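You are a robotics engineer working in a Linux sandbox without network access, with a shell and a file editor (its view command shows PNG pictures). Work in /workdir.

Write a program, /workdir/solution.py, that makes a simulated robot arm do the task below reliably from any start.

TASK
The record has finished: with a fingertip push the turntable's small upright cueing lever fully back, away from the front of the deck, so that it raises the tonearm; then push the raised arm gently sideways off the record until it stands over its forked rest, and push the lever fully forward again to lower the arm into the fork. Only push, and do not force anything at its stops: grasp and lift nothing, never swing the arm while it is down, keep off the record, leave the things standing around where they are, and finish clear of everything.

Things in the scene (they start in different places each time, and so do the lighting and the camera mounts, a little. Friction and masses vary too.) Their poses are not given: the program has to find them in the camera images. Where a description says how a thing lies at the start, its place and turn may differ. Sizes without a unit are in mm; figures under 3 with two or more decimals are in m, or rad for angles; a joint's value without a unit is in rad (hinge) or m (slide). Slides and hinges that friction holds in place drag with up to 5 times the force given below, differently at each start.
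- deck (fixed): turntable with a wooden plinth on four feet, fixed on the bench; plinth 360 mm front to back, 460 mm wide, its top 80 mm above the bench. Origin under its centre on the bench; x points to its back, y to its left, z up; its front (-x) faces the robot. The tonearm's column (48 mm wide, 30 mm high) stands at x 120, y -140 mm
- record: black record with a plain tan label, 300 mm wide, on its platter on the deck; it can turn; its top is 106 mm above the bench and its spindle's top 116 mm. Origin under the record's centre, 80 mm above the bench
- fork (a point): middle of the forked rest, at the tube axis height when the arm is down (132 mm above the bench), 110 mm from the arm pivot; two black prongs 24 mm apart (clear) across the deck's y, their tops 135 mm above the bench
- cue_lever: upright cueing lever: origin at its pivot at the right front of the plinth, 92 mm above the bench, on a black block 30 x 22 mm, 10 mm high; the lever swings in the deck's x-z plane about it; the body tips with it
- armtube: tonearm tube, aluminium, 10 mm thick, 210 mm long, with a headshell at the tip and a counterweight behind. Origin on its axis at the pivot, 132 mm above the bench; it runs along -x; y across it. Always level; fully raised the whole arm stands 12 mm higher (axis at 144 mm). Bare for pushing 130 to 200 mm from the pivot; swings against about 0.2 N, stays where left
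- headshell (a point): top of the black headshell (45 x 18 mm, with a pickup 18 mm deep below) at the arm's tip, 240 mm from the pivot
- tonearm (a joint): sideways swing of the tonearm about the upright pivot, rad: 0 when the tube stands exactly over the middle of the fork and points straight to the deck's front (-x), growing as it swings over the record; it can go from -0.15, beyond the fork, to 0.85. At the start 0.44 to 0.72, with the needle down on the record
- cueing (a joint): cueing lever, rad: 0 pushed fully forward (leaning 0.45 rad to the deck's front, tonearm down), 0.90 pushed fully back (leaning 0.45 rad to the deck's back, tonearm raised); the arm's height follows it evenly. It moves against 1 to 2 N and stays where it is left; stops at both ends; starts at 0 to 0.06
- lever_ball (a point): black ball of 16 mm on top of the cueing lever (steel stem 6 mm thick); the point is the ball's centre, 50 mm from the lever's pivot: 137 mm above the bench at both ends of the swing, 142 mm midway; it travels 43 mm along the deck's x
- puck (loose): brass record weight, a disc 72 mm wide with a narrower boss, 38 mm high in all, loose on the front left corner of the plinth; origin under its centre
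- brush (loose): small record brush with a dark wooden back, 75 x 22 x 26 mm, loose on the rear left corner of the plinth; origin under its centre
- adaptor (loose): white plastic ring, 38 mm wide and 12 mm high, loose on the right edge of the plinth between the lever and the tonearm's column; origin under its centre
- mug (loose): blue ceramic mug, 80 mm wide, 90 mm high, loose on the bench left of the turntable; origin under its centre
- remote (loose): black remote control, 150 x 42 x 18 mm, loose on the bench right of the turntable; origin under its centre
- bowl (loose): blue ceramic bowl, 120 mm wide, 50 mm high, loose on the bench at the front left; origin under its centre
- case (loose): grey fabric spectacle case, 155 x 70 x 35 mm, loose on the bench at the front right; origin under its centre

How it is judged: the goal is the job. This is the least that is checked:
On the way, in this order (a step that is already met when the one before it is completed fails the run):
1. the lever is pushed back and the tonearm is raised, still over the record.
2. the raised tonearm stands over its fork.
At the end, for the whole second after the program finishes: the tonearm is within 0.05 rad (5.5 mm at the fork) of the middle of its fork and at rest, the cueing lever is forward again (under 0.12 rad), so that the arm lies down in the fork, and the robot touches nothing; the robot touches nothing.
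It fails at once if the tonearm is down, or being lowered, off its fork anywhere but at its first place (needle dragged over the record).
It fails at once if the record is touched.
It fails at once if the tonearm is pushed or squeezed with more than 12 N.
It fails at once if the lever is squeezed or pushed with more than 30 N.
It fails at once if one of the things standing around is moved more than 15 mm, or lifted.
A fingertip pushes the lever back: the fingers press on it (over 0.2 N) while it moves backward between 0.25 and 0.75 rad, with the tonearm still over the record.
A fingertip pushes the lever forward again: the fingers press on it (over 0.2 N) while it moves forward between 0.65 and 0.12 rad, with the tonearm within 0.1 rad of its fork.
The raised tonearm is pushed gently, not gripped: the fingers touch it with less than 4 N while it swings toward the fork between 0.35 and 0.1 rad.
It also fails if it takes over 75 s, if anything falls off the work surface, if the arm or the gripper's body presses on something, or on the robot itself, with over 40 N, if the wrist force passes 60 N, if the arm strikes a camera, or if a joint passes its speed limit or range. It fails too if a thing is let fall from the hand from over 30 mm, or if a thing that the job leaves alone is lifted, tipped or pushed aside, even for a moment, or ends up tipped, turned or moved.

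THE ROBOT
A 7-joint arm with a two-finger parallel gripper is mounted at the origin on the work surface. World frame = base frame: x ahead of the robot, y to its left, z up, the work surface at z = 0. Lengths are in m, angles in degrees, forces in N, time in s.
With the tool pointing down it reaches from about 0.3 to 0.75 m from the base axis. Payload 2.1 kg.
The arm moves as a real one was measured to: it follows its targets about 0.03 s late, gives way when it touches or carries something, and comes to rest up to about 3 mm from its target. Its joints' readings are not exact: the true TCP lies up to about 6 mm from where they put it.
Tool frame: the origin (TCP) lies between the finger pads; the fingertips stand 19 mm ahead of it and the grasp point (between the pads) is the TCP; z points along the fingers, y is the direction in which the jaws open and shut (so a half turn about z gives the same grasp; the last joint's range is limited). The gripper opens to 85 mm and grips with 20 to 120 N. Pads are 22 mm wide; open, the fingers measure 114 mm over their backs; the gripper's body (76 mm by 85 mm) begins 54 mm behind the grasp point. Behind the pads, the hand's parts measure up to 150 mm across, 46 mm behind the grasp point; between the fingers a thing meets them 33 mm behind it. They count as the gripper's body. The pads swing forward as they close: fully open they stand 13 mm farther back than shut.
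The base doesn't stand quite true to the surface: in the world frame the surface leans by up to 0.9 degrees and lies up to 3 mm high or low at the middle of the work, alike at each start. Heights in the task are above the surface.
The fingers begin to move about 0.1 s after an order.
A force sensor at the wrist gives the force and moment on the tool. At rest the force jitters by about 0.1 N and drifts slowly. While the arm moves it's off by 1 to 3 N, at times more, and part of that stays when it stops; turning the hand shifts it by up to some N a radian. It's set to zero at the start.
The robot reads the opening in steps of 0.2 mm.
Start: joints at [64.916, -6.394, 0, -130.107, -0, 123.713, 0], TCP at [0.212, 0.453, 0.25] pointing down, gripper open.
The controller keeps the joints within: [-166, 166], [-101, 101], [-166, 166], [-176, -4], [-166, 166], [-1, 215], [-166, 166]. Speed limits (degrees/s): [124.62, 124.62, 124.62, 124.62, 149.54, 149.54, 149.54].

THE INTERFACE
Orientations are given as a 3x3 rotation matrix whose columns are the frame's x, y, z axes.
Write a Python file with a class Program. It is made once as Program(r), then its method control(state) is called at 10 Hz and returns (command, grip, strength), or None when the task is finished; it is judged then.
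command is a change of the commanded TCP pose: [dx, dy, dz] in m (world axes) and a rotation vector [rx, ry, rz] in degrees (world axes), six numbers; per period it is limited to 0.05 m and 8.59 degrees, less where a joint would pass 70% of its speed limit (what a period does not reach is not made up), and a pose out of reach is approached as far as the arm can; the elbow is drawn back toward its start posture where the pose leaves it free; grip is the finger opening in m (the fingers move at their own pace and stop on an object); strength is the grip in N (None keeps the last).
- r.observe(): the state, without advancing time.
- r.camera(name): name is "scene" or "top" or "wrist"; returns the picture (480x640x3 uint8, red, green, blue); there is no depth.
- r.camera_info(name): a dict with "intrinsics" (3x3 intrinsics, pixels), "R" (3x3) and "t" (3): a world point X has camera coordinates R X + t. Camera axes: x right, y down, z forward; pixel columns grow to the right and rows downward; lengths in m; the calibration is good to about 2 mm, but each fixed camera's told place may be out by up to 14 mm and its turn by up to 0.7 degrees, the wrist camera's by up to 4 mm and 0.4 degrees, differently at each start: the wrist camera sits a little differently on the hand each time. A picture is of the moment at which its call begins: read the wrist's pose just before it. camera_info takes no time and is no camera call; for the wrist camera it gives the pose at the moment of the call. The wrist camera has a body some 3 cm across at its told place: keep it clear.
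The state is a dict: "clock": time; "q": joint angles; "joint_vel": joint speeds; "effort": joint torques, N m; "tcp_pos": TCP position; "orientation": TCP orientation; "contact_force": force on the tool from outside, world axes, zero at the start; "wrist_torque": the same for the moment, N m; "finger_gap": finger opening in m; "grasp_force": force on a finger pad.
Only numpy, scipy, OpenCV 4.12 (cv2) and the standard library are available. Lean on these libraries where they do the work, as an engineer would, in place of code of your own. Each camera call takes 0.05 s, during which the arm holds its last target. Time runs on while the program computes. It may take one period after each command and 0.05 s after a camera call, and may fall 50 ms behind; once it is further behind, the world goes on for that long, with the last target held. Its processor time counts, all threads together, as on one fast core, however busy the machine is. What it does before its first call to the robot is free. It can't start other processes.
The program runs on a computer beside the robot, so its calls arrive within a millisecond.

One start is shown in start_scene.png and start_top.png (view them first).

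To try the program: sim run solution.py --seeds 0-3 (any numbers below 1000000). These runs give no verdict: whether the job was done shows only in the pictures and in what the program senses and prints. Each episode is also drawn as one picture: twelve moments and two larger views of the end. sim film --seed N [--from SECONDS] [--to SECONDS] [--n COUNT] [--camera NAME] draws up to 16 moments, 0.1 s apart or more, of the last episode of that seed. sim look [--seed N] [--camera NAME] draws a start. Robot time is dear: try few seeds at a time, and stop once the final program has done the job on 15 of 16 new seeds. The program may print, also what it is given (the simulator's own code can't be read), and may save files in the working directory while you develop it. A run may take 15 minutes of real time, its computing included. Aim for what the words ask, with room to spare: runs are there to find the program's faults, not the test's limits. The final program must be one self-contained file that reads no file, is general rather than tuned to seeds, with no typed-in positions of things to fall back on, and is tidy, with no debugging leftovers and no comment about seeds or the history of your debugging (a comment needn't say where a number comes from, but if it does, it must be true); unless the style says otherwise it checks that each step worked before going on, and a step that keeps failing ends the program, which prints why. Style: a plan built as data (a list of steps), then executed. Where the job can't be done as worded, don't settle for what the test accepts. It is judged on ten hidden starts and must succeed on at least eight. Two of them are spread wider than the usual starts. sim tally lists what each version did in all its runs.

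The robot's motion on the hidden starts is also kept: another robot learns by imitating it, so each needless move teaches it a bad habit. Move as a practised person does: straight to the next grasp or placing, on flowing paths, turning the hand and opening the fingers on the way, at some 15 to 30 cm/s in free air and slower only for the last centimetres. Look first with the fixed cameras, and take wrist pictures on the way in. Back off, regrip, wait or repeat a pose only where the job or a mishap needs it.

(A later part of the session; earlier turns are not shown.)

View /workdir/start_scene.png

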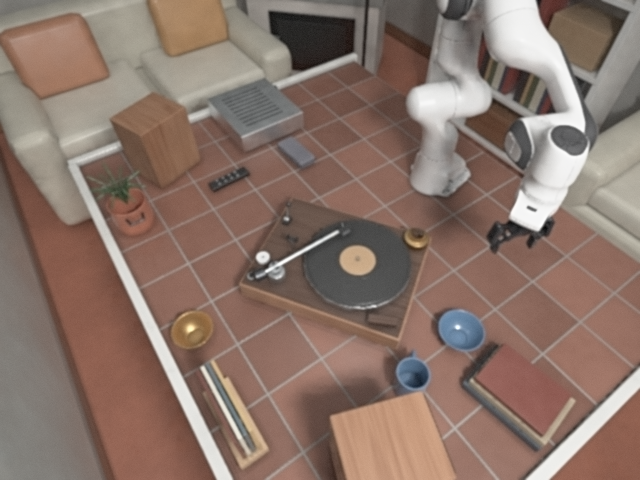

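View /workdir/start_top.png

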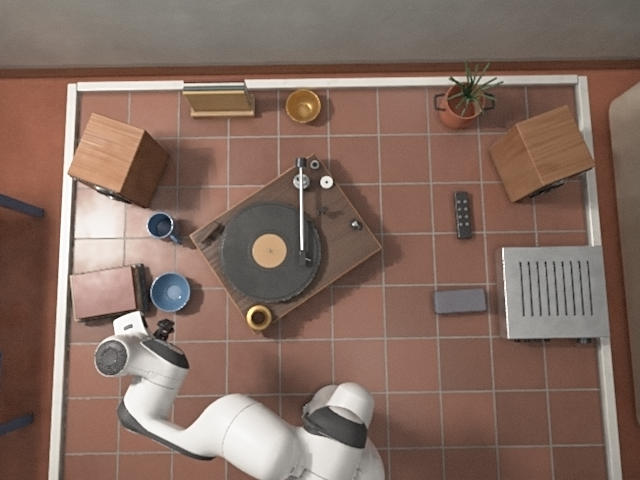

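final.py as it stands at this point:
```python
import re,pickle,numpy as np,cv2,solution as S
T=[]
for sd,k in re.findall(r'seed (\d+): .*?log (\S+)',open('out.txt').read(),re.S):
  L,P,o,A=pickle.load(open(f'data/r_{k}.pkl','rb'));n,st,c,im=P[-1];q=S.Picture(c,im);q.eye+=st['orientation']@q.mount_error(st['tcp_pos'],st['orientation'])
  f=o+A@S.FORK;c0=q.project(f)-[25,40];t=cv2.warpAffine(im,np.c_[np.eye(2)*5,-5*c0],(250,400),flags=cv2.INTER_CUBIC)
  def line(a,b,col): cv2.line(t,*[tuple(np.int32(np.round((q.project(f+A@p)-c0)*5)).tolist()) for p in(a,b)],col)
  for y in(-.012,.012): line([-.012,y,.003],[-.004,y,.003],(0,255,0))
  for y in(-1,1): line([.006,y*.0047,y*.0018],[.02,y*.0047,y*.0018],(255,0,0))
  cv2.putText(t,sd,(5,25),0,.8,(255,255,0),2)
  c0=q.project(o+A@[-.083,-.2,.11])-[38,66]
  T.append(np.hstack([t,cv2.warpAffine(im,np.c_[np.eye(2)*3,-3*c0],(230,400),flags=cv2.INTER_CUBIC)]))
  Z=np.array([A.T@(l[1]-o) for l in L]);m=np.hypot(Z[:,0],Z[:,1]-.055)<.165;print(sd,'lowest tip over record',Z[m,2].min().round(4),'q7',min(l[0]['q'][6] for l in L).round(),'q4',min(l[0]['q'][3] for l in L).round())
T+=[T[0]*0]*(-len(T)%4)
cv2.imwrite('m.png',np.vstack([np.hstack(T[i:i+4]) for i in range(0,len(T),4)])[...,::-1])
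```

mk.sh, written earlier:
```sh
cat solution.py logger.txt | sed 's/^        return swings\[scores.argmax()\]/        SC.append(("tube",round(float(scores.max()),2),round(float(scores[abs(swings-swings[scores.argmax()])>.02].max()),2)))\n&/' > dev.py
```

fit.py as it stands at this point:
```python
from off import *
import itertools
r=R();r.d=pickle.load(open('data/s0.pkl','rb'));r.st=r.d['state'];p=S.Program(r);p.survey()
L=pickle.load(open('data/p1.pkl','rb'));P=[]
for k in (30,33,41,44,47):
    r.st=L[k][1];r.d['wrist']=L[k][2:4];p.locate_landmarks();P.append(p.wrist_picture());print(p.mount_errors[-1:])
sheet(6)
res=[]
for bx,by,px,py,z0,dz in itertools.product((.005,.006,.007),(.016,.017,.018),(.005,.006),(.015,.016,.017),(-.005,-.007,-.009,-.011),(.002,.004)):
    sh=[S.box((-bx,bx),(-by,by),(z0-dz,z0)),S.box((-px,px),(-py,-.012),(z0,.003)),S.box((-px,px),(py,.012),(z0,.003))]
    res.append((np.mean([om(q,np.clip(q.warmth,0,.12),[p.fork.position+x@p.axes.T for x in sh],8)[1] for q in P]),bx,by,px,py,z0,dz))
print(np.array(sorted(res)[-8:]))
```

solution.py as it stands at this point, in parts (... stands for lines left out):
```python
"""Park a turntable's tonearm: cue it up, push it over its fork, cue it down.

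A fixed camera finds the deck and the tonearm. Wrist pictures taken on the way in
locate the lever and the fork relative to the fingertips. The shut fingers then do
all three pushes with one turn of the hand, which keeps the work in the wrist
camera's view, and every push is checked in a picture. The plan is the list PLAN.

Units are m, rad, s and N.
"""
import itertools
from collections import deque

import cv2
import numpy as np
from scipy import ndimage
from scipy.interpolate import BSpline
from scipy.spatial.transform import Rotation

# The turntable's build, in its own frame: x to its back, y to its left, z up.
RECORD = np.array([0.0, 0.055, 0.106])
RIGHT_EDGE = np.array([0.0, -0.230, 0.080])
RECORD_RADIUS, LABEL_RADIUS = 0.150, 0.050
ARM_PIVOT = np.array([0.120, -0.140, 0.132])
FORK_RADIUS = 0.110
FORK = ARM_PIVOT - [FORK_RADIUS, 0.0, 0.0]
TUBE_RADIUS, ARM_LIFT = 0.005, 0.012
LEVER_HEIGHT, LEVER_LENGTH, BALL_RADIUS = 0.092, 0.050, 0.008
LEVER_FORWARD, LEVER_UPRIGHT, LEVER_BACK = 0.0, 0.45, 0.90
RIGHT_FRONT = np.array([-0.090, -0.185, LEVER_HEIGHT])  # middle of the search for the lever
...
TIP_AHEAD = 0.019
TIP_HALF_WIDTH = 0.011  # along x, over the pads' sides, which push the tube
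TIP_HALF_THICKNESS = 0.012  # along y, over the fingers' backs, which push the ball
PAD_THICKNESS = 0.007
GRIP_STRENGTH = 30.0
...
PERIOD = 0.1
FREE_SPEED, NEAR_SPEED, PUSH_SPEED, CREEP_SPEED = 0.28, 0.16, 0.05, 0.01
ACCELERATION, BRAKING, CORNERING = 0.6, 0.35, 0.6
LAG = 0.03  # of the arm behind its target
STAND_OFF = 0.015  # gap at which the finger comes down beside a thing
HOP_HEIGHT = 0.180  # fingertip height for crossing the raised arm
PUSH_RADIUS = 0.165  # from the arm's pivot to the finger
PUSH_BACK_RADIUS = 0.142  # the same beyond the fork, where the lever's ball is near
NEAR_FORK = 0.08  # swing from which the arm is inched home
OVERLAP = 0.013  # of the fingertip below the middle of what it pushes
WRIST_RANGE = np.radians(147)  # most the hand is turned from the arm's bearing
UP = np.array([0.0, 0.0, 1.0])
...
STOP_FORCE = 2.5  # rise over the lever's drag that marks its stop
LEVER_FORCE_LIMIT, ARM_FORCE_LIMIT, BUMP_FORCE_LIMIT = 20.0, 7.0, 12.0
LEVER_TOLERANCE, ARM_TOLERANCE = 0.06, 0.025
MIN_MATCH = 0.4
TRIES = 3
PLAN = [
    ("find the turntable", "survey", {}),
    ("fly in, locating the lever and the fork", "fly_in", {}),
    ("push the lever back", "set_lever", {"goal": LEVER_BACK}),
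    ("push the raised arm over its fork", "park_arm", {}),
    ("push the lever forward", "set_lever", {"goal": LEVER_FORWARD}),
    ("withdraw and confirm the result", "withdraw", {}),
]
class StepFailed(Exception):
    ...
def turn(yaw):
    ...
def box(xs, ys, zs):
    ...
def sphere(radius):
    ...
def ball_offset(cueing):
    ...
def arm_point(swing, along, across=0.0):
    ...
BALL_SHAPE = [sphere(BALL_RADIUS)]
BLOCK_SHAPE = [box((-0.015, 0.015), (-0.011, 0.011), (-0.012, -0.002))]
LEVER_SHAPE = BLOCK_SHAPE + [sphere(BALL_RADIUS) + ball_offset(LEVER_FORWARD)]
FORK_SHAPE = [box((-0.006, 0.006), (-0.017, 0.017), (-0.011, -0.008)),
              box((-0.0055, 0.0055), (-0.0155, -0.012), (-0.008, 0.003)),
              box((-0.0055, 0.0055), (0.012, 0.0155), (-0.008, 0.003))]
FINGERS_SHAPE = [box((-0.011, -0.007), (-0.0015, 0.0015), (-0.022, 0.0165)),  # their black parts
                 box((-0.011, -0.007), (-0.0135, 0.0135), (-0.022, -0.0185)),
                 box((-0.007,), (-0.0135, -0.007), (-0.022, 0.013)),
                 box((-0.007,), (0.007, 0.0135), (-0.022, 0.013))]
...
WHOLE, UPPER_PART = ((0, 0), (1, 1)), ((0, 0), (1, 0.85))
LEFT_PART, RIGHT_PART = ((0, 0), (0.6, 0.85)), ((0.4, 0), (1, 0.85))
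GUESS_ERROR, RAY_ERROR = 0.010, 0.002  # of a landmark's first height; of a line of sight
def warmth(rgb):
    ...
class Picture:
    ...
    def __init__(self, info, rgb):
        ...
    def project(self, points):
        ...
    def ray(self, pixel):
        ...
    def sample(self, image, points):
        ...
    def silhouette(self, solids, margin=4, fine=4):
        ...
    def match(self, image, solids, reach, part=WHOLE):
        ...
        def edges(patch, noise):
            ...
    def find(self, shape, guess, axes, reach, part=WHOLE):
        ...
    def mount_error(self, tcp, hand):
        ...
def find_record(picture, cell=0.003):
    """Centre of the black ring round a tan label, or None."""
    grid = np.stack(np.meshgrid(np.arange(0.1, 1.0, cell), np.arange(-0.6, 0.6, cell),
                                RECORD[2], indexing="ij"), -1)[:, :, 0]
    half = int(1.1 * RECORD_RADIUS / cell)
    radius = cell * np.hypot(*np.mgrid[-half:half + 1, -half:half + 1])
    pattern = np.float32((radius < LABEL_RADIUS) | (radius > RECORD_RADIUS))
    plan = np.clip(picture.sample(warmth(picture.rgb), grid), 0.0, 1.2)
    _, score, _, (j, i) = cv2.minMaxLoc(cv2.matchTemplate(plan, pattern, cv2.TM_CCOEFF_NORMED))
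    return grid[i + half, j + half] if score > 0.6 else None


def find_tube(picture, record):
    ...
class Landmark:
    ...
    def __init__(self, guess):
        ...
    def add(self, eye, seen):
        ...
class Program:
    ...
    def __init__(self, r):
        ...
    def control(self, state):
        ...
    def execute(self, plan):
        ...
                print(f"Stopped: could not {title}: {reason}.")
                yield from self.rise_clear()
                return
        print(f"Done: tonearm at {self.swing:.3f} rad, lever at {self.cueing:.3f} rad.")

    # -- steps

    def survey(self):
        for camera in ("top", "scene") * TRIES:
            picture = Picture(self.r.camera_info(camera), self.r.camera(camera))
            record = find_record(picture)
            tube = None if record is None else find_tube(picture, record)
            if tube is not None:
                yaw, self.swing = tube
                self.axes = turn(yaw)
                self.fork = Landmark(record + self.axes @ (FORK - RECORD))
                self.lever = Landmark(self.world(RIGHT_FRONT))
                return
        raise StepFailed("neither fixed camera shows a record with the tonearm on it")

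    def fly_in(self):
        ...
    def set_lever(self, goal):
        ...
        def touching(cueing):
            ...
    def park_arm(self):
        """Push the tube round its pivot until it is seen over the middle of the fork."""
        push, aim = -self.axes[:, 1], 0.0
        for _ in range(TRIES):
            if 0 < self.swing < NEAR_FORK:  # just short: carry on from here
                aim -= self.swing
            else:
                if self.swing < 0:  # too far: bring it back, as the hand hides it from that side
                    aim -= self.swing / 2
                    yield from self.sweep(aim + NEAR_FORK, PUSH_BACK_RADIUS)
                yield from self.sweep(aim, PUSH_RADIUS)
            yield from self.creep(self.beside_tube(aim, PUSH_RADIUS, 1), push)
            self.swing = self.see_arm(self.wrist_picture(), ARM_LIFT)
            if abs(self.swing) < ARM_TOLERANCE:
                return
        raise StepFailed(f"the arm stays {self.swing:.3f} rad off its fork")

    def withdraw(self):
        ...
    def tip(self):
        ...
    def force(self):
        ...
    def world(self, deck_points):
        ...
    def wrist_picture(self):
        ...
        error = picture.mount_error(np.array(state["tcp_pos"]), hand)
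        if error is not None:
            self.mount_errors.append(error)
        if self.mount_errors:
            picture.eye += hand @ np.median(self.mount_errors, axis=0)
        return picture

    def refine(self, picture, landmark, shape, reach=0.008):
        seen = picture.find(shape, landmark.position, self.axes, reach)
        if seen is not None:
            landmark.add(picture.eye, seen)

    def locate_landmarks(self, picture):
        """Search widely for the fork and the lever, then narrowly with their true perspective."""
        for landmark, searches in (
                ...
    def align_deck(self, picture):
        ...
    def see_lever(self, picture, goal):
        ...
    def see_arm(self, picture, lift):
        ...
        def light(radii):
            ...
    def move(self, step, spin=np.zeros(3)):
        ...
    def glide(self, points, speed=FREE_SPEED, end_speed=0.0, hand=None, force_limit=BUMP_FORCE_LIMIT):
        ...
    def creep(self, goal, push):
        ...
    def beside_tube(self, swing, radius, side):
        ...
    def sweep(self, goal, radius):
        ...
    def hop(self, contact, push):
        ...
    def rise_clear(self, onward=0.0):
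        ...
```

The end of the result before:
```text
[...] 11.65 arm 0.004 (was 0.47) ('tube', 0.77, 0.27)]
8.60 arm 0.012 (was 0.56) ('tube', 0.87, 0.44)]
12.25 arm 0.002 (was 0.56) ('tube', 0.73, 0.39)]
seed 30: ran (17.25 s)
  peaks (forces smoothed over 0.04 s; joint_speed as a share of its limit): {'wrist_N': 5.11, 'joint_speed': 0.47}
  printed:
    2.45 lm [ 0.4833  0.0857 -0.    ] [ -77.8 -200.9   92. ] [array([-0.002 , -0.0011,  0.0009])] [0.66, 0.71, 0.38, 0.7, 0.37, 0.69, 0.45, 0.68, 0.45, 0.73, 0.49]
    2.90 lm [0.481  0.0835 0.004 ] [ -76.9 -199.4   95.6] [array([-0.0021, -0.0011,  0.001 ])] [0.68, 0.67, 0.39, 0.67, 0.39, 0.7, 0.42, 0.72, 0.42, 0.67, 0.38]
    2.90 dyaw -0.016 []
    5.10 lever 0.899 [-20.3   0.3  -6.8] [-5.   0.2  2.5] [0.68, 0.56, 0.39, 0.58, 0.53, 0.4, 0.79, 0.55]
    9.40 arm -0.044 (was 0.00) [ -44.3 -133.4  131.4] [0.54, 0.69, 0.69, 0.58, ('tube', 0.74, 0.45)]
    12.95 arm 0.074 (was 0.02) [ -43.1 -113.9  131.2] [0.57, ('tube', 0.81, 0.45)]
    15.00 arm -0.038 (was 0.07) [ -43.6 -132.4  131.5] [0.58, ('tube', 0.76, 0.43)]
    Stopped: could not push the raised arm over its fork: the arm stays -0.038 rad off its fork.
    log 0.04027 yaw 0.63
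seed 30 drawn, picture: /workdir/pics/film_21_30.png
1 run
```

```bash
cd /workdir; python3 - <<'E'
s=open('solution.py').read()
def sub(a,b,new):
    global s
    i=s.index(a);j=s.index(b,i);s=s[:i]+new+s[j:]
sub("        push, aim = -self","            self.swing = self.see_arm(self.wrist",'''        push, aim = -self.axes[:, 1], 0.0
        for _ in range(TRIES + 1):
            if 0 < self.swing < NEAR_FORK:  # just short: carry on from here
                goal = self.tip() + self.swing * PUSH_RADIUS * push
            else:
                if self.swing < 0:
                    # Too far. The hand hides the tube from that side, so bring it back past
                    # the fork and come again from the record's side, stopping short to look.
                    yield from self.sweep(NEAR_FORK, PUSH_BACK_RADIUS)
                    aim = NEAR_FORK / 2
                yield from self.sweep(aim, PUSH_RADIUS)
                goal = self.beside_tube(aim, PUSH_RADIUS, 1)
            yield from self.creep(goal, push)
''')
open('solution.py','w').write(s)
E
sh mk.sh; cat dev.py tail.txt > inject.py; sim run inject.py --seeds 30 | cut -c1-150; sim run dev.py --seeds 100-103 | tee out.txt | cut -c1-210; python3 final.py
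```

View /workdir/m.png

```text
seed 30: ran (19.7 s)
  peaks (forces smoothed over 0.04 s; joint_speed as a share of its limit): {'wrist_N': 5.11, 'joint_speed': 0.47}
  printed:
    2.45 lm [ 0.4833  0.0857 -0.    ] [ -77.8 -200.9   92. ] [array([-0.002 , -0.0011,  0.0009])] [0.66, 0.71, 0.38, 0.7, 0.37, 0.69, 0.45, 0.68, 0.45
    2.90 lm [0.481  0.0835 0.004 ] [ -76.9 -199.4   95.6] [array([-0.0021, -0.0011,  0.001 ])] [0.68, 0.67, 0.39, 0.67, 0.39, 0.7, 0.42, 0.72, 0.42, 0
    2.90 dyaw -0.016 []
    5.10 lever 0.899 [-20.3   0.3  -6.8] [-5.   0.2  2.5] [0.68, 0.56, 0.39, 0.58, 0.53, 0.4, 0.79, 0.55]
    9.40 arm -0.044 (was 0.00) [ -44.3 -133.4  131.4] [0.54, 0.69, 0.69, 0.58, ('tube', 0.74, 0.45)]
    12.85 arm 0.076 (was 0.04) [ -43.2 -113.3  131.1] [0.56, ('tube', 0.81, 0.44)]
    14.30 arm 0.002 (was 0.08) [ -43.6 -125.9  131.3] [0.57, ('tube', 0.8, 0.56)]
    17.30 lever -0.000 [20.7  0.1 -8.1] [ 4.3 -0.8 -0.5] [0.68, 0.61, 0.47, 0.6, 0.48, 0.33, 0.73, 0.73]
    18.35 arm -0.006 (was 0.00) [ -92.1 -161.8  220.5] [0.65, ('tube', 0.8, 0.44)]
    18.35 lever 0.021 [ 4.7 39.9 81.5] [-0.5 -0.3 -0. ] [0.74, 0.49, 0.74, 0.65]
    Done: tonearm at -0.006 rad, lever at 0.021 rad.
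    log 0.04027 yaw 0.63
seed 30 drawn, picture: /workdir/pics/film_22_30.png
1 run
seed 100: ran (14.27 s, 0.07 s of it while the program computed)
  peaks (forces smoothed over 0.04 s; joint_speed as a share of its limit): {'wrist_N': 5.84, 'joint_speed': 0.34}
  printed:
    2.12 lm [0.5274 0.1401 0.    ] [ -77.6 -200.3   92. ] [array([-0.0031, -0.0019,  0.0014])] [0.7, 0.67, 0.67, 0.68, 0.68, 0.56, 0.4, 0.62, 0.4, 0.65, 0.4]
    2.58 lm [0.5243 0.139  0.0043] [ -76.  -199.1   94.2] [array([-0.0031, -0.0019,  0.0014])] [0.74, 0.67, 0.67, 0.67, 0.67, 0.63, 0.47, 0.66, 0.49, 0.59, 0.43]
    2.58 dyaw -0.020 []
    5.08 lever 0.889 [-18.7   0.4  -6.3] [-5.4  0.3  2.7] [0.74, 0.56, 0.44, 0.64, 0.53, 0.35, 0.72, 0.56]
    8.88 arm 0.014 (was 0.00) [ -44.2 -123.8  131.3] [0.61, 0.67, 0.67, 0.53, ('tube', 0.76, 0.32)]
    11.88 lever 0.006 [20.2  0.9 -8.6] [ 5.5 -0.5 -2. ] [0.69, 0.53, 0.25, 0.64, 0.48, 0.32, 0.58, 0.38]
    12.93 arm 0.010 (was 0.01) [ -91.4 -161.5  221.7] [0.67, ('tube', 0.6, 0.23)]
    12.93 lever 0.003 [ 5.3 39.8 81.7] [-0.2  0.4  0.4] [0.62, 0.37, 0.69, 0.46]
    Done: tonearm at 0.010 rad, lever at 0.003 rad.
    log 0.01149 yaw 0.00
seed 101: ran (15.58 s, 0.08 s of it while the program computed)
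  peaks (forces smoothed over 0.04 s; joint_speed as a share of its limit): {'wrist_N': 5.45, 'joint_speed': 0.33}
  printed:
    3.03 lm [ 0.5933 -0.1013  0.    ] [ -78.2 -201.8   92. ] [array([-0.0028, -0.0014,  0.0012])] [0.73, 0.77, 0.77, 0.75, 0.75, 0.59, 0.42, 0.75, 0.52, 0.68, 0.46]
    3.48 lm [ 0.5891 -0.1023  0.0062] [ -75.6 -200.1   91.8] [array([-0.0028, -0.0012,  0.0012])] [0.77, 0.66, 0.67, 0.65, 0.66, 0.7, 0.52, 0.73, 0.54, 0.67, 0.5]
    3.48 dyaw -0.008 []
    5.58 lever 0.890 [-21.    1.   -9.5] [-5.8 -0.   2.1] [0.77, 0.66, 0.5, 0.72, 0.56, 0.43, 0.72, 0.55]
    10.18 arm 0.008 (was 0.00) [ -45.  -123.7  131.4] [0.65, 0.73, 0.73, 0.68, ('tube', 0.83, 0.27)]
    13.18 lever -0.016 [21.4  1.2 -8.4] [ 4.6 -0.7 -1.7] [0.74, 0.65, 0.4, 0.69, 0.5, 0.38, 0.66, 0.48]
    14.23 arm 0.006 (was 0.01) [ -92.1 -160.4  218.6] [0.74, ('tube', 0.68, 0.25)]
    14.23 lever -0.005 [ 5.7 40.7 81.8] [-0.9  0.2  0.2] [0.69, 0.51, 0.75, 0.48]
    Done: tonearm at 0.006 rad, lever at -0.005 rad.
    log 0.04327 yaw -0.03
seed 102: ran (15.07 s, 0.07 s of it while the program computed)
  peaks (forces smoothed over 0.04 s; joint_speed as a share of its limit): {'wrist_N': 6.16, 'joint_speed': 0.29}
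  printed:
    2.33 lm [ 0.5793  0.0773 -0.    ] [ -76.9 -199.4   92. ] [array([ 0.0022, -0.0022, -0.0008])] [0.72, 0.78, 0.78, 0.81, 0.81, 0.61, 0.46, 0.77, 0.59, 0.72, 0.51]
    2.77 lm [0.578  0.0773 0.0021] [ -75.9 -199.1   90.6] [array([ 0.0021, -0.0022, -0.0008])] [0.7, 0.76, 0.76, 0.76, 0.76, 0.77, 0.58, 0.76, 0.58, 0.69, 0.49]
    2.77 dyaw -0.020 []
    5.08 lever 0.903 [-21.8   1.1  -6.2] [-4.9 -0.4  1.3] [0.71, 0.66, 0.49, 0.65, 0.53, 0.39, 0.76, 0.59]
    9.68 arm 0.012 (was 0.00) [ -44.6 -123.8  131.2] [0.6, 0.75, 0.75, 0.6, ('tube', 0.75, 0.32)]
    12.68 lever -0.007 [21.4  1.7 -8.7] [ 5.1  0.3 -3.3] [0.71, 0.64, 0.34, 0.63, 0.53, 0.38, 0.59, 0.36]
    13.72 arm 0.010 (was 0.01) [ -90.8 -160.9  217.1] [0.68, ('tube', 0.63, 0.31)]
    13.72 lever -0.005 [ 6.5 40.7 82. ] [-0.4  0.2  0.3] [0.7, 0.48, 0.79, 0.61]
    Done: tonearm at 0.010 rad, lever at -0.005 rad.
    log 0.04300 yaw -0.16
seed 103: ran (14.27 s, 0.07 s of it while the program computed)
  peaks (forces smoothed over 0.04 s; joint_speed as a share of its limit): {'wrist_N': 5.91, 'joint_speed': 0.39}
  printed:
    2.33 lm [0.568  0.0922 0.    ] [ -77.7 -200.    92. ] [array([-0.0019,  0.0006,  0.0008])] [0.71, 0.67, 0.69, 0.76, 0.77, 0.6, 0.4, 0.7, 0.43, 0.68, 0.33]
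    2.77 lm [0.5655 0.0915 0.0041] [ -76.2 -198.8   93.1] [array([-0.002 ,  0.0006,  0.0009])] [0.76, 0.69, 0.68, 0.69, 0.68, 0.72, 0.42, 0.73, 0.43, 0.69, 0.37]
    2.77 dyaw -0.016 []
    4.97 lever 0.899 [-21.6   1.1  -7.1] [-5.2 -0.2  2.7] [0.76, 0.54, 0.4, 0.7, 0.52, 0.37, 0.66, 0.38]
    8.88 arm 0.002 (was 0.00) [ -45.7 -124.1  131.3] [0.69, 0.64, 0.55, 0.63, ('tube', 0.93, 0.38)]
    11.88 lever -0.014 [21.4  0.9 -8.2] [ 4.9 -0.8 -2. ] [0.76, 0.65, 0.45, 0.68, 0.51, 0.39, 0.74, 0.57]
    12.93 arm 0.000 (was 0.00) [ -91.3 -160.2  217.2] [0.72, ('tube', 0.89, 0.31)]
    12.93 lever -0.000 [ 5.7 40.7 81.8] [-0.2  0.4  0.5] [0.66, 0.43, 0.75, 0.58]
    Done: tonearm at 0.000 rad, lever at -0.000 rad.
    log 0.05922 yaw 0.20
seed 100 drawn, picture: /workdir/pics/film_26_100.png
seed 101 drawn, picture: /workdir/pics/film_26_101.png
seed 102 drawn, picture: /workdir/pics/film_26_102.png
seed 103 drawn, picture: /workdir/pics/film_26_103.png
4 run
100 lowest tip over record 0.1307 q7 -98.0 q4 -154.0
101 lowest tip over record 0.1273 q7 -127.0 q4 -151.0
102 lowest tip over record 0.1279 q7 -95.0 q4 -149.0
103 lowest tip over record 0.1285 q7 -119.0 q4 -144.0
```

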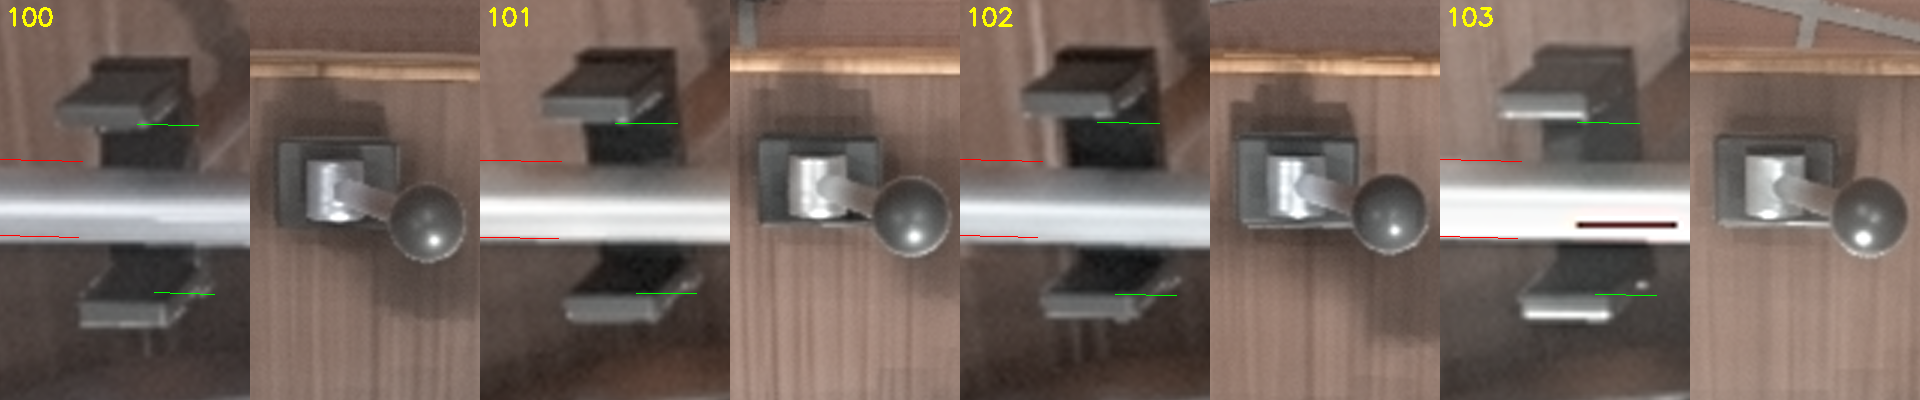

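```bash
cd /workdir; python3 - <<'E'
s=open('solution.py').read()
def rep(a,b):
    global s
    assert a in s,a
    s=s.replace(a,b)
rep('''all three pushes with one turn of the hand, which keeps the work in the wrist
camera's view, and''','''all three pushes in one hand orientation, which keeps the work in the wrist
camera's view, and''')
rep("RECORD = np.array([0.0, 0.055, 0.106])\n","RECORD = np.array([0.0, 0.055, 0.106])  # on the platter's axis, as measured in pictures\n")
rep("-0.230, 0.080])\n","-0.230, 0.080])  # of the plinth's top\n")
rep("Units are m, rad, s and N.","`swing` is the tonearm's angle from its fork, `cueing` the lever's from its forward\nstop. Units are m, rad, s and N.")
rep("    def survey(self):\n",'    def survey(self):\n        """Place the deck and the tonearm roughly with a fixed camera, without moving."""\n')
rep("    def refine(self, picture, landmark, shape, reach=0.008):\n",'    def refine(self, picture, landmark, shape, reach=0.008):\n        """Add a close sighting of a landmark, if the picture shows it."""\n')
rep("plan = np.clip","overhead = np.clip");rep("matchTemplate(plan,","matchTemplate(overhead,")
open('solution.py','w').write(s)
import glob,pickle,numpy as np,cv2,solution as S
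for f in sorted(glob.glob('data/r_0*')):
    L,P,o,A=pickle.load(open(f,'rb'));Z=np.array([A.T@(l[1]-o) for l in L]);F=np.array([A.T@l[0]['contact_force'] for l in L])
    m=(Z[:,2]<.137)&(Z[:,1]>-.126);n=np.linalg.norm(F[m]-F[-1],axis=1);print(f,'sweep force max %.1f mean %.1f'%(n.max(),n.mean()))
c=pickle.load(open('data/s0.pkl','rb'))['top'][0];T=[]
for l in open('looks.txt'):
    im=cv2.imread(l.split()[2]);q=S.Picture(c,im[...,::-1]);r=S.find_record(q);y,sw=S.find_tube(q,r)
    for p in(S.FORK,S.arm_point(sw,0.),S.arm_point(sw,.2),S.RIGHT_FRONT): cv2.circle(im,np.int32(q.project(r+S.turn(y)@(p-S.RECORD))+.5).tolist(),3,(0,255,0))
    T.append(im[100:370,160:480])
cv2.imwrite('m.png',np.vstack([np.hstack(T[i:i+6]) for i in range(0,30,6)]))
E
```

View /workdir/m.png

```text
data/r_0.00466.pkl sweep force max 1.8 mean 0.8
data/r_0.01149.pkl sweep force max 2.3 mean 1.7
data/r_0.03459.pkl sweep force max 1.9 mean 0.7
data/r_0.04027.pkl sweep force max 2.2 mean 1.6
data/r_0.04111.pkl sweep force max 1.8 mean 1.1
data/r_0.04300.pkl sweep force max 2.3 mean 1.2
data/r_0.04327.pkl sweep force max 2.8 mean 1.5
data/r_0.04692.pkl sweep force max 3.0 mean 1.8
data/r_0.05345.pkl sweep force max 2.0 mean 1.4
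data/r_0.05644.pkl sweep force max 2.6 mean 0.8
data/r_0.05922.pkl sweep force max 2.1 mean 0.9
data/r_0.06450.pkl sweep force max 2.3 mean 1.4
```

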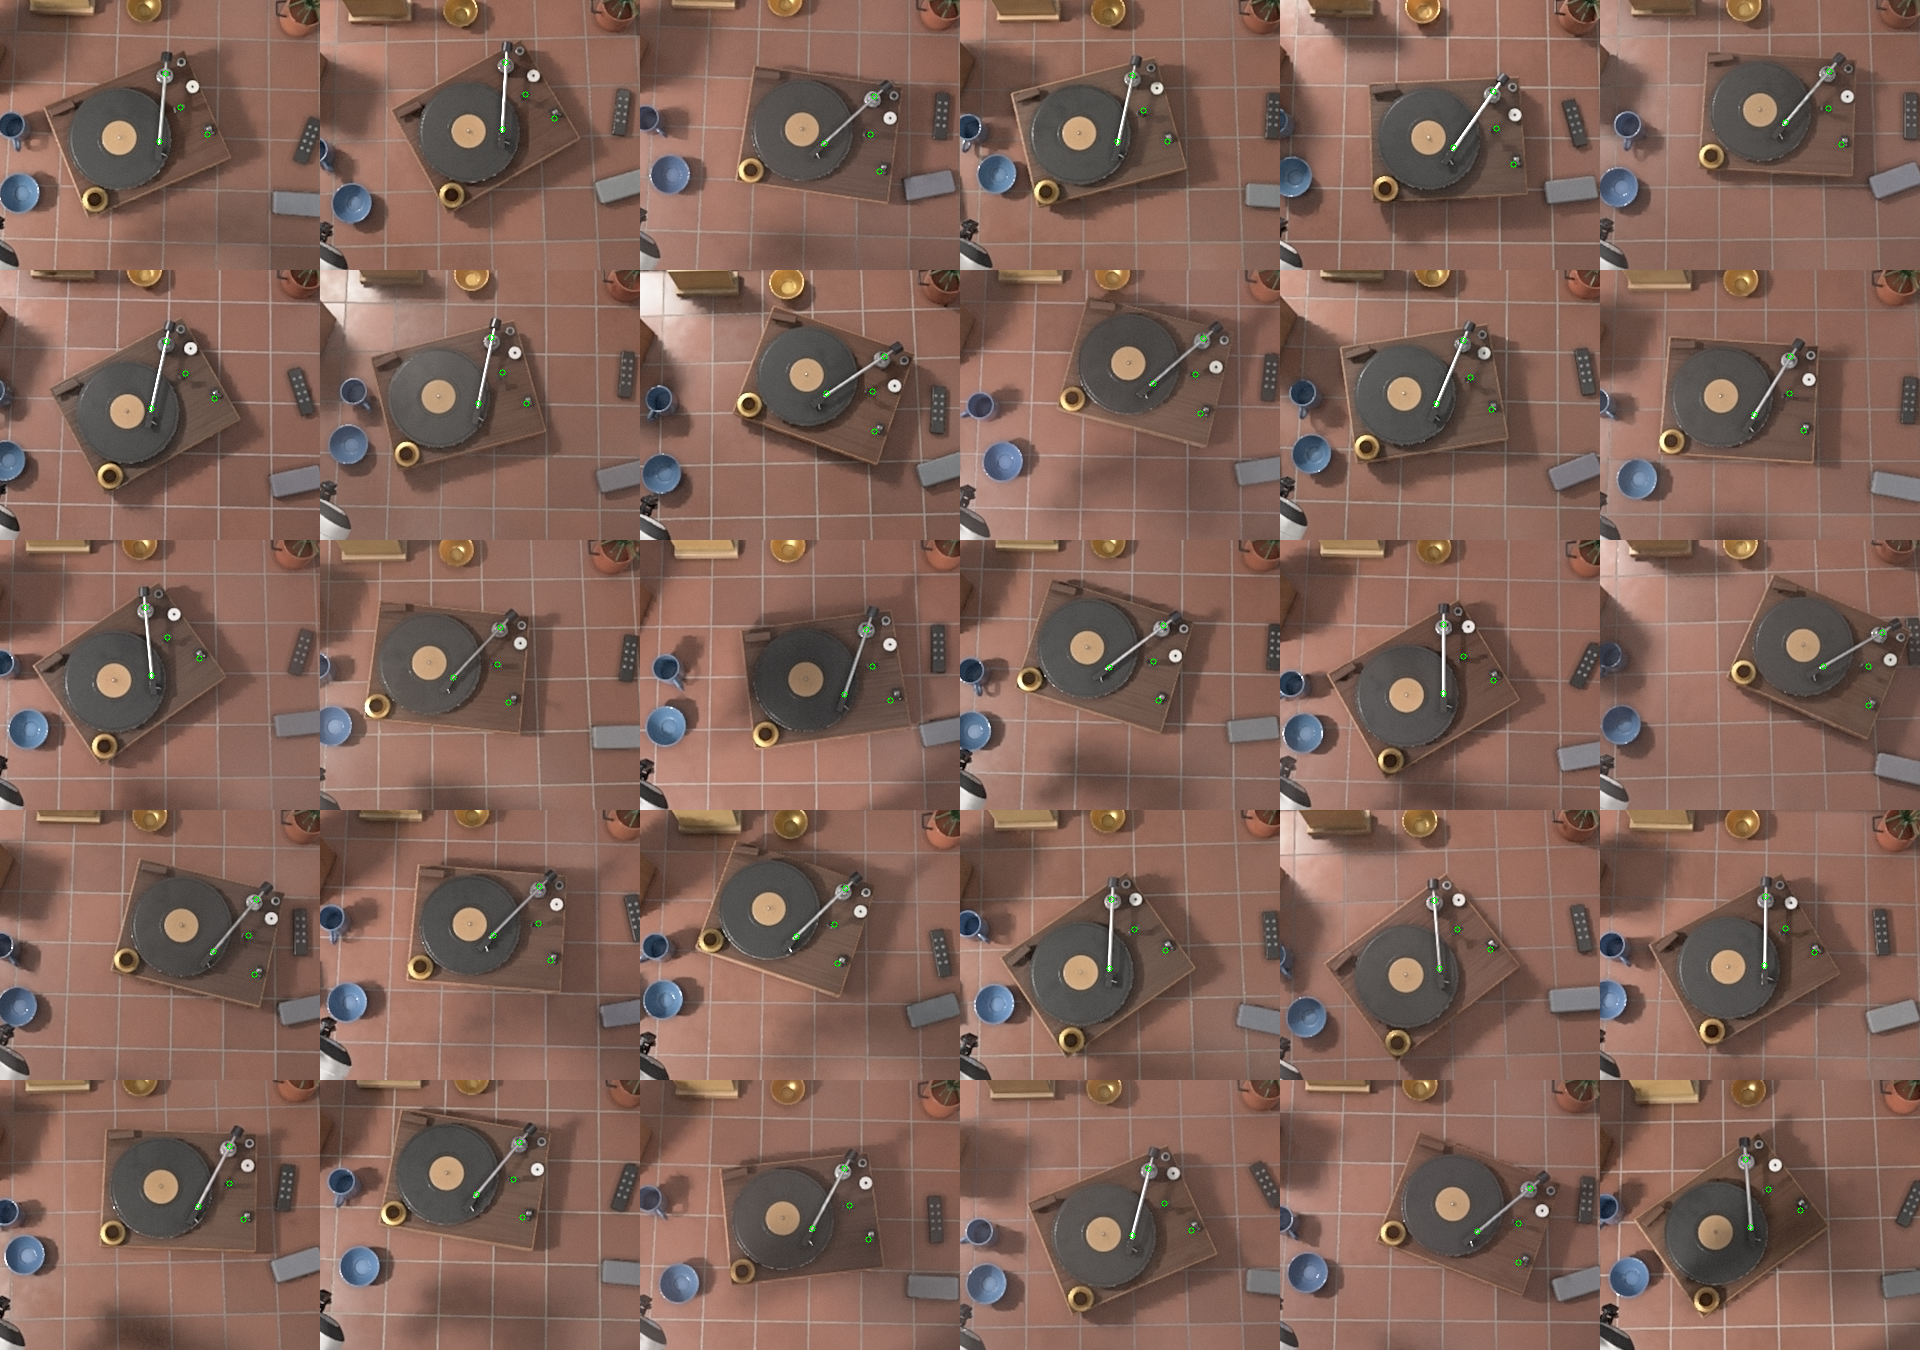

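```bash
cd /workdir; sim run solution.py --seeds 200-207 | tee f1.txt | grep -v drawn
```

```text
seed 200: ran (15.07 s, 0.07 s of it while the program computed)
  peaks (forces smoothed over 0.04 s; joint_speed as a share of its limit): {'wrist_N': 5.4, 'joint_speed': 0.29}
  printed:
    Done: tonearm at 0.014 rad, lever at 0.008 rad.
seed 201: ran (14.58 s, 0.08 s of it while the program computed)
  peaks (forces smoothed over 0.04 s; joint_speed as a share of its limit): {'wrist_N': 5.37, 'joint_speed': 0.39}
  printed:
    Done: tonearm at 0.010 rad, lever at -0.000 rad.
seed 202: ran (14.47 s, 0.07 s of it while the program computed)
  peaks (forces smoothed over 0.04 s; joint_speed as a share of its limit): {'wrist_N': 5.84, 'joint_speed': 0.27}
  printed:
    Done: tonearm at 0.010 rad, lever at -0.004 rad.
seed 203: ran (14.77 s, 0.07 s of it while the program computed)
  peaks (forces smoothed over 0.04 s; joint_speed as a share of its limit): {'wrist_N': 5.37, 'joint_speed': 0.26}
  printed:
    Done: tonearm at 0.012 rad, lever at -0.000 rad.
seed 204: ran (14.75 s, 0.05 s of it while the program computed)
  peaks (forces smoothed over 0.04 s; joint_speed as a share of its limit): {'wrist_N': 5.47, 'joint_speed': 0.38}
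  printed:
    Done: tonearm at 0.008 rad, lever at 0.009 rad.
seed 205: ran (15.27 s, 0.07 s of it while the program computed)
  peaks (forces smoothed over 0.04 s; joint_speed as a share of its limit): {'wrist_N': 4.99, 'joint_speed': 0.29}
  printed:
    Done: tonearm at -0.002 rad, lever at -0.000 rad.
seed 206: ran (14.87 s, 0.07 s of it while the program computed)
  peaks (forces smoothed over 0.04 s; joint_speed as a share of its limit): {'wrist_N': 5.28, 'joint_speed': 0.35}
  printed:
    Done: tonearm at 0.012 rad, lever at -0.005 rad.
seed 207: ran (14.66 s, 0.06 s of it while the program computed)
  peaks (forces smoothed over 0.04 s; joint_speed as a share of its limit): {'wrist_N': 5.53, 'joint_speed': 0.38}
  printed:
    Done: tonearm at 0.006 rad, lever at 0.000 rad.
8 run
```

```bash
cd /workdir; sim run solution.py --seeds 208-215 | tee f2.txt | grep -v drawn; python3 -c "
import re,cv2,numpy as np
F=re.findall(r'picture: (\S+)',open('f1.txt').read()+open('f2.txt').read());T=[]
for f in F:
  i=cv2.imread(f);T.append(np.hstack([i[780:1020,110:380],i[770:1010,790:1020]]))
cv2.imwrite('m.png',np.vstack([np.hstack(T[i:i+4]) for i in range(0,16,4)]))"; cp $(sim film --seed 213 --from 2 --to 14 --n 16 --camera wrist | grep -o '/workdir\S*') m2.png; sim tally
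```

View /workdir/m.png

View /workdir/m2.png

```text
seed 208: ran (14.67 s, 0.07 s of it while the program computed)
  peaks (forces smoothed over 0.04 s; joint_speed as a share of its limit): {'wrist_N': 5.23, 'joint_speed': 0.37}
  printed:
    Done: tonearm at -0.006 rad, lever at -0.005 rad.
seed 209: ran (14.57 s, 0.07 s of it while the program computed)
  peaks (forces smoothed over 0.04 s; joint_speed as a share of its limit): {'wrist_N': 6.2, 'joint_speed': 0.27}
  printed:
    Done: tonearm at -0.010 rad, lever at 0.009 rad.
seed 210: ran (14.47 s, 0.07 s of it while the program computed)
  peaks (forces smoothed over 0.04 s; joint_speed as a share of its limit): {'wrist_N': 5.85, 'joint_speed': 0.29}
  printed:
    Done: tonearm at 0.006 rad, lever at -0.000 rad.
seed 211: ran (15.27 s, 0.07 s of it while the program computed)
  peaks (forces smoothed over 0.04 s; joint_speed as a share of its limit): {'wrist_N': 5.52, 'joint_speed': 0.36}
  printed:
    Done: tonearm at 0.004 rad, lever at -0.005 rad.
seed 212: ran (14.95 s, 0.05 s of it while the program computed)
  peaks (forces smoothed over 0.04 s; joint_speed as a share of its limit): {'wrist_N': 5.95, 'joint_speed': 0.3}
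  printed:
    Done: tonearm at 0.020 rad, lever at 0.009 rad.
seed 213: ran (14.46 s, 0.06 s of it while the program computed)
  peaks (forces smoothed over 0.04 s; joint_speed as a share of its limit): {'wrist_N': 5.97, 'joint_speed': 0.4}
  printed:
    Done: tonearm at -0.010 rad, lever at 0.021 rad.
seed 214: ran (15.37 s, 0.07 s of it while the program computed)
  peaks (forces smoothed over 0.04 s; joint_speed as a share of its limit): {'wrist_N': 5.52, 'joint_speed': 0.43}
  printed:
    Done: tonearm at 0.012 rad, lever at 0.008 rad.
seed 215: ran (15.47 s, 0.07 s of it while the program computed)
  peaks (forces smoothed over 0.04 s; joint_speed as a share of its limit): {'wrist_N': 5.54, 'joint_speed': 0.38}
  printed:
    Done: tonearm at 0.006 rad, lever at 0.004 rad.
8 run
version 1, probe0.py: 8 runs, on seeds 0-7; peak wrist force 0 N, highest fall 0 mm, largest shift of a thing to be left alone 0 mm
version 2, probe1.py: 1 runs, on seeds 0; peak wrist force 2 N, highest fall 0 mm, largest shift of a thing to be left alone 0 mm
version 3, probe2.py: 1 runs, on seeds 0; peak wrist force 10 N, highest fall 0 mm, largest shift of a thing to be left alone 0 mm
version 4, dev.py: 1 runs, on seeds 0; peak wrist force 7 N, highest fall 0 mm, largest shift of a thing to be left alone 0 mm
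version 5, dev.py: 4 runs, on seeds 4,22,25,37; peak wrist force 6 N, highest fall 0 mm, largest shift of a thing to be left alone 0 mm
version 6, dev.py: 4 runs, on seeds 4,28,30,36; peak wrist force 7 N, highest fall 0 mm, largest shift of a thing to be left alone 0 mm
version 7, inject.py: 1 runs, on seeds 30; peak wrist force 13 N, highest fall 0 mm, largest shift of a thing to be left alone 0 mm
version 8, inject.py: 1 runs, on seeds 30; peak wrist force 5 N, highest fall 0 mm, largest shift of a thing to be left alone 0 mm
version 9, inject.py: 1 runs, on seeds 30; peak wrist force 5 N, highest fall 0 mm, largest shift of a thing to be left alone 0 mm
version 10, dev.py: 4 runs, on seeds 100-103; peak wrist force 6 N, highest fall 0 mm, largest shift of a thing to be left alone 0 mm
version 11, solution.py as it stands: 16 runs, on seeds 200-215; peak wrist force 6 N, highest fall 0 mm, largest shift of a thing to be left alone 0 mm
```

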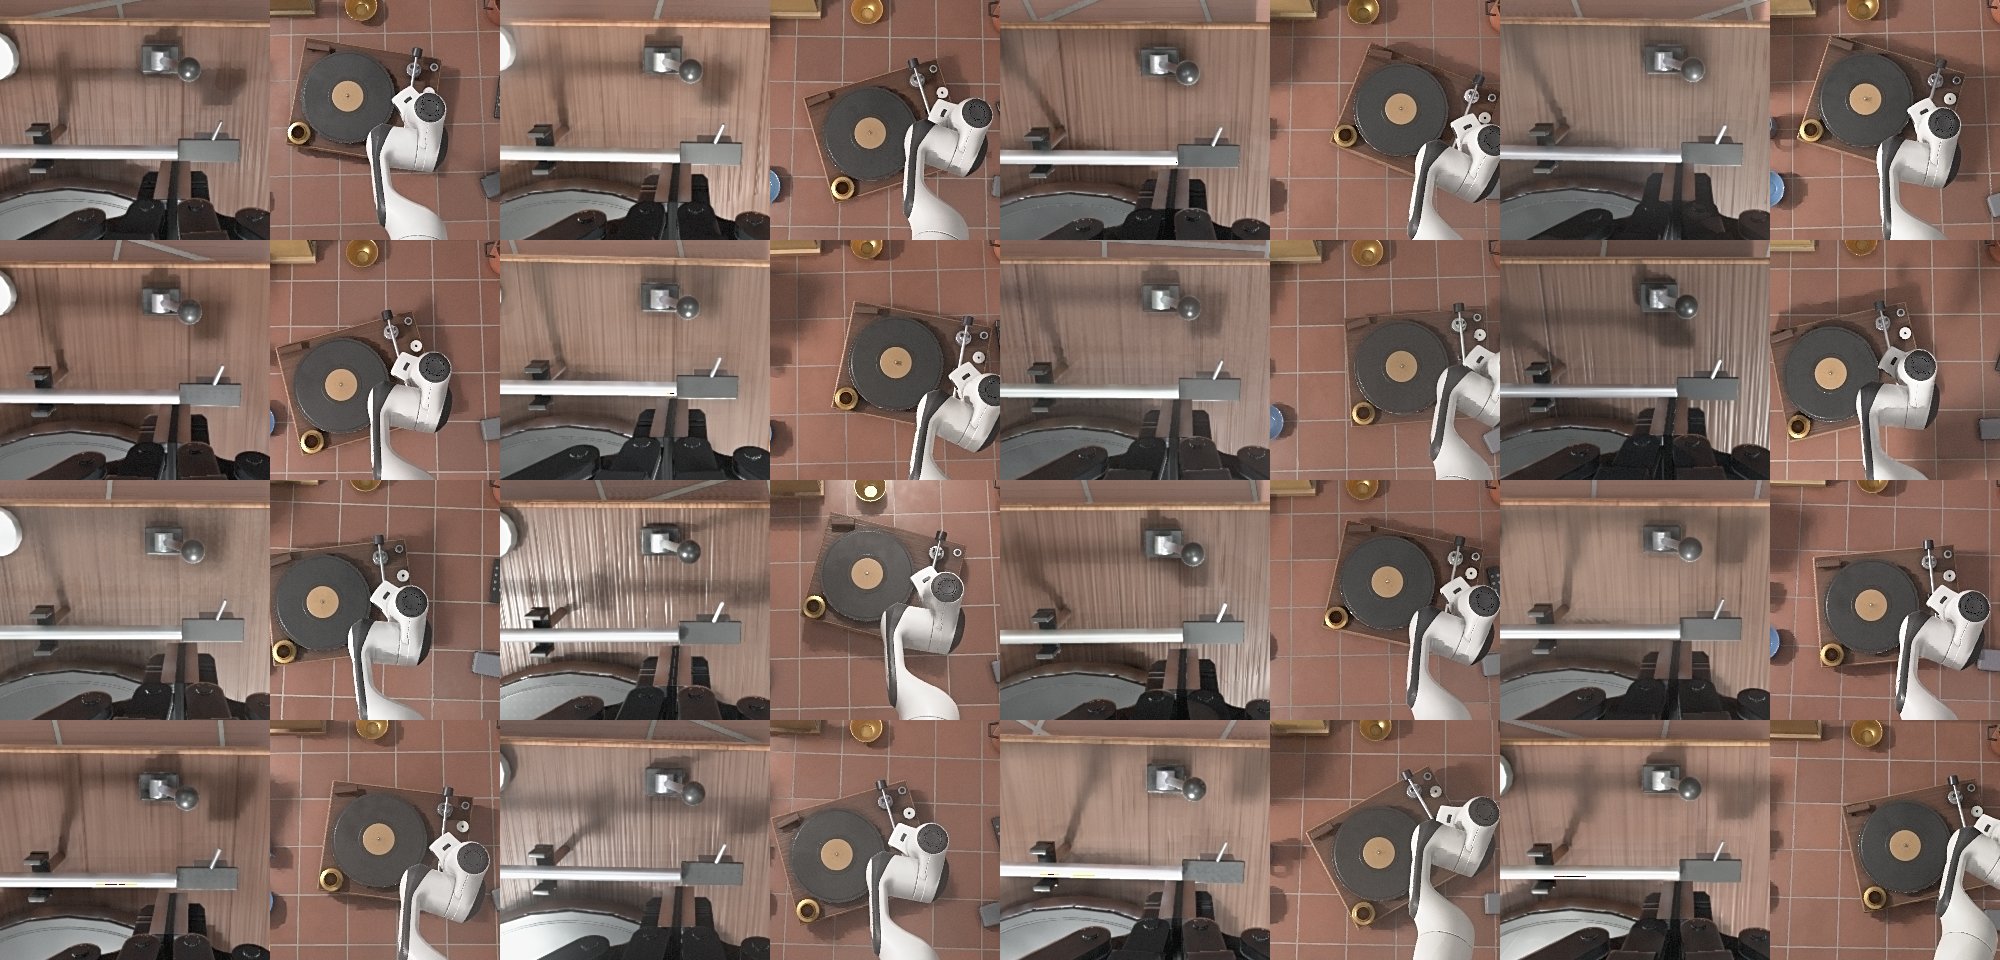

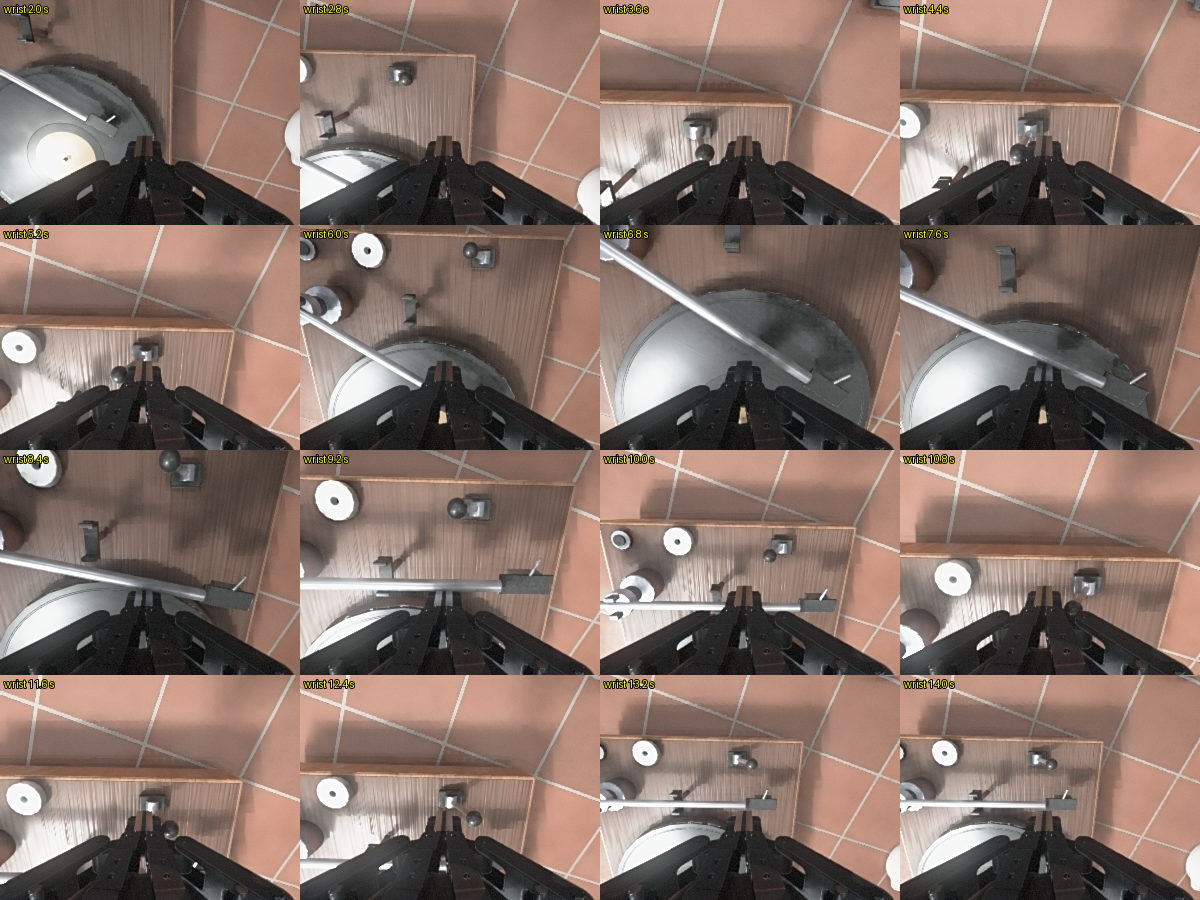

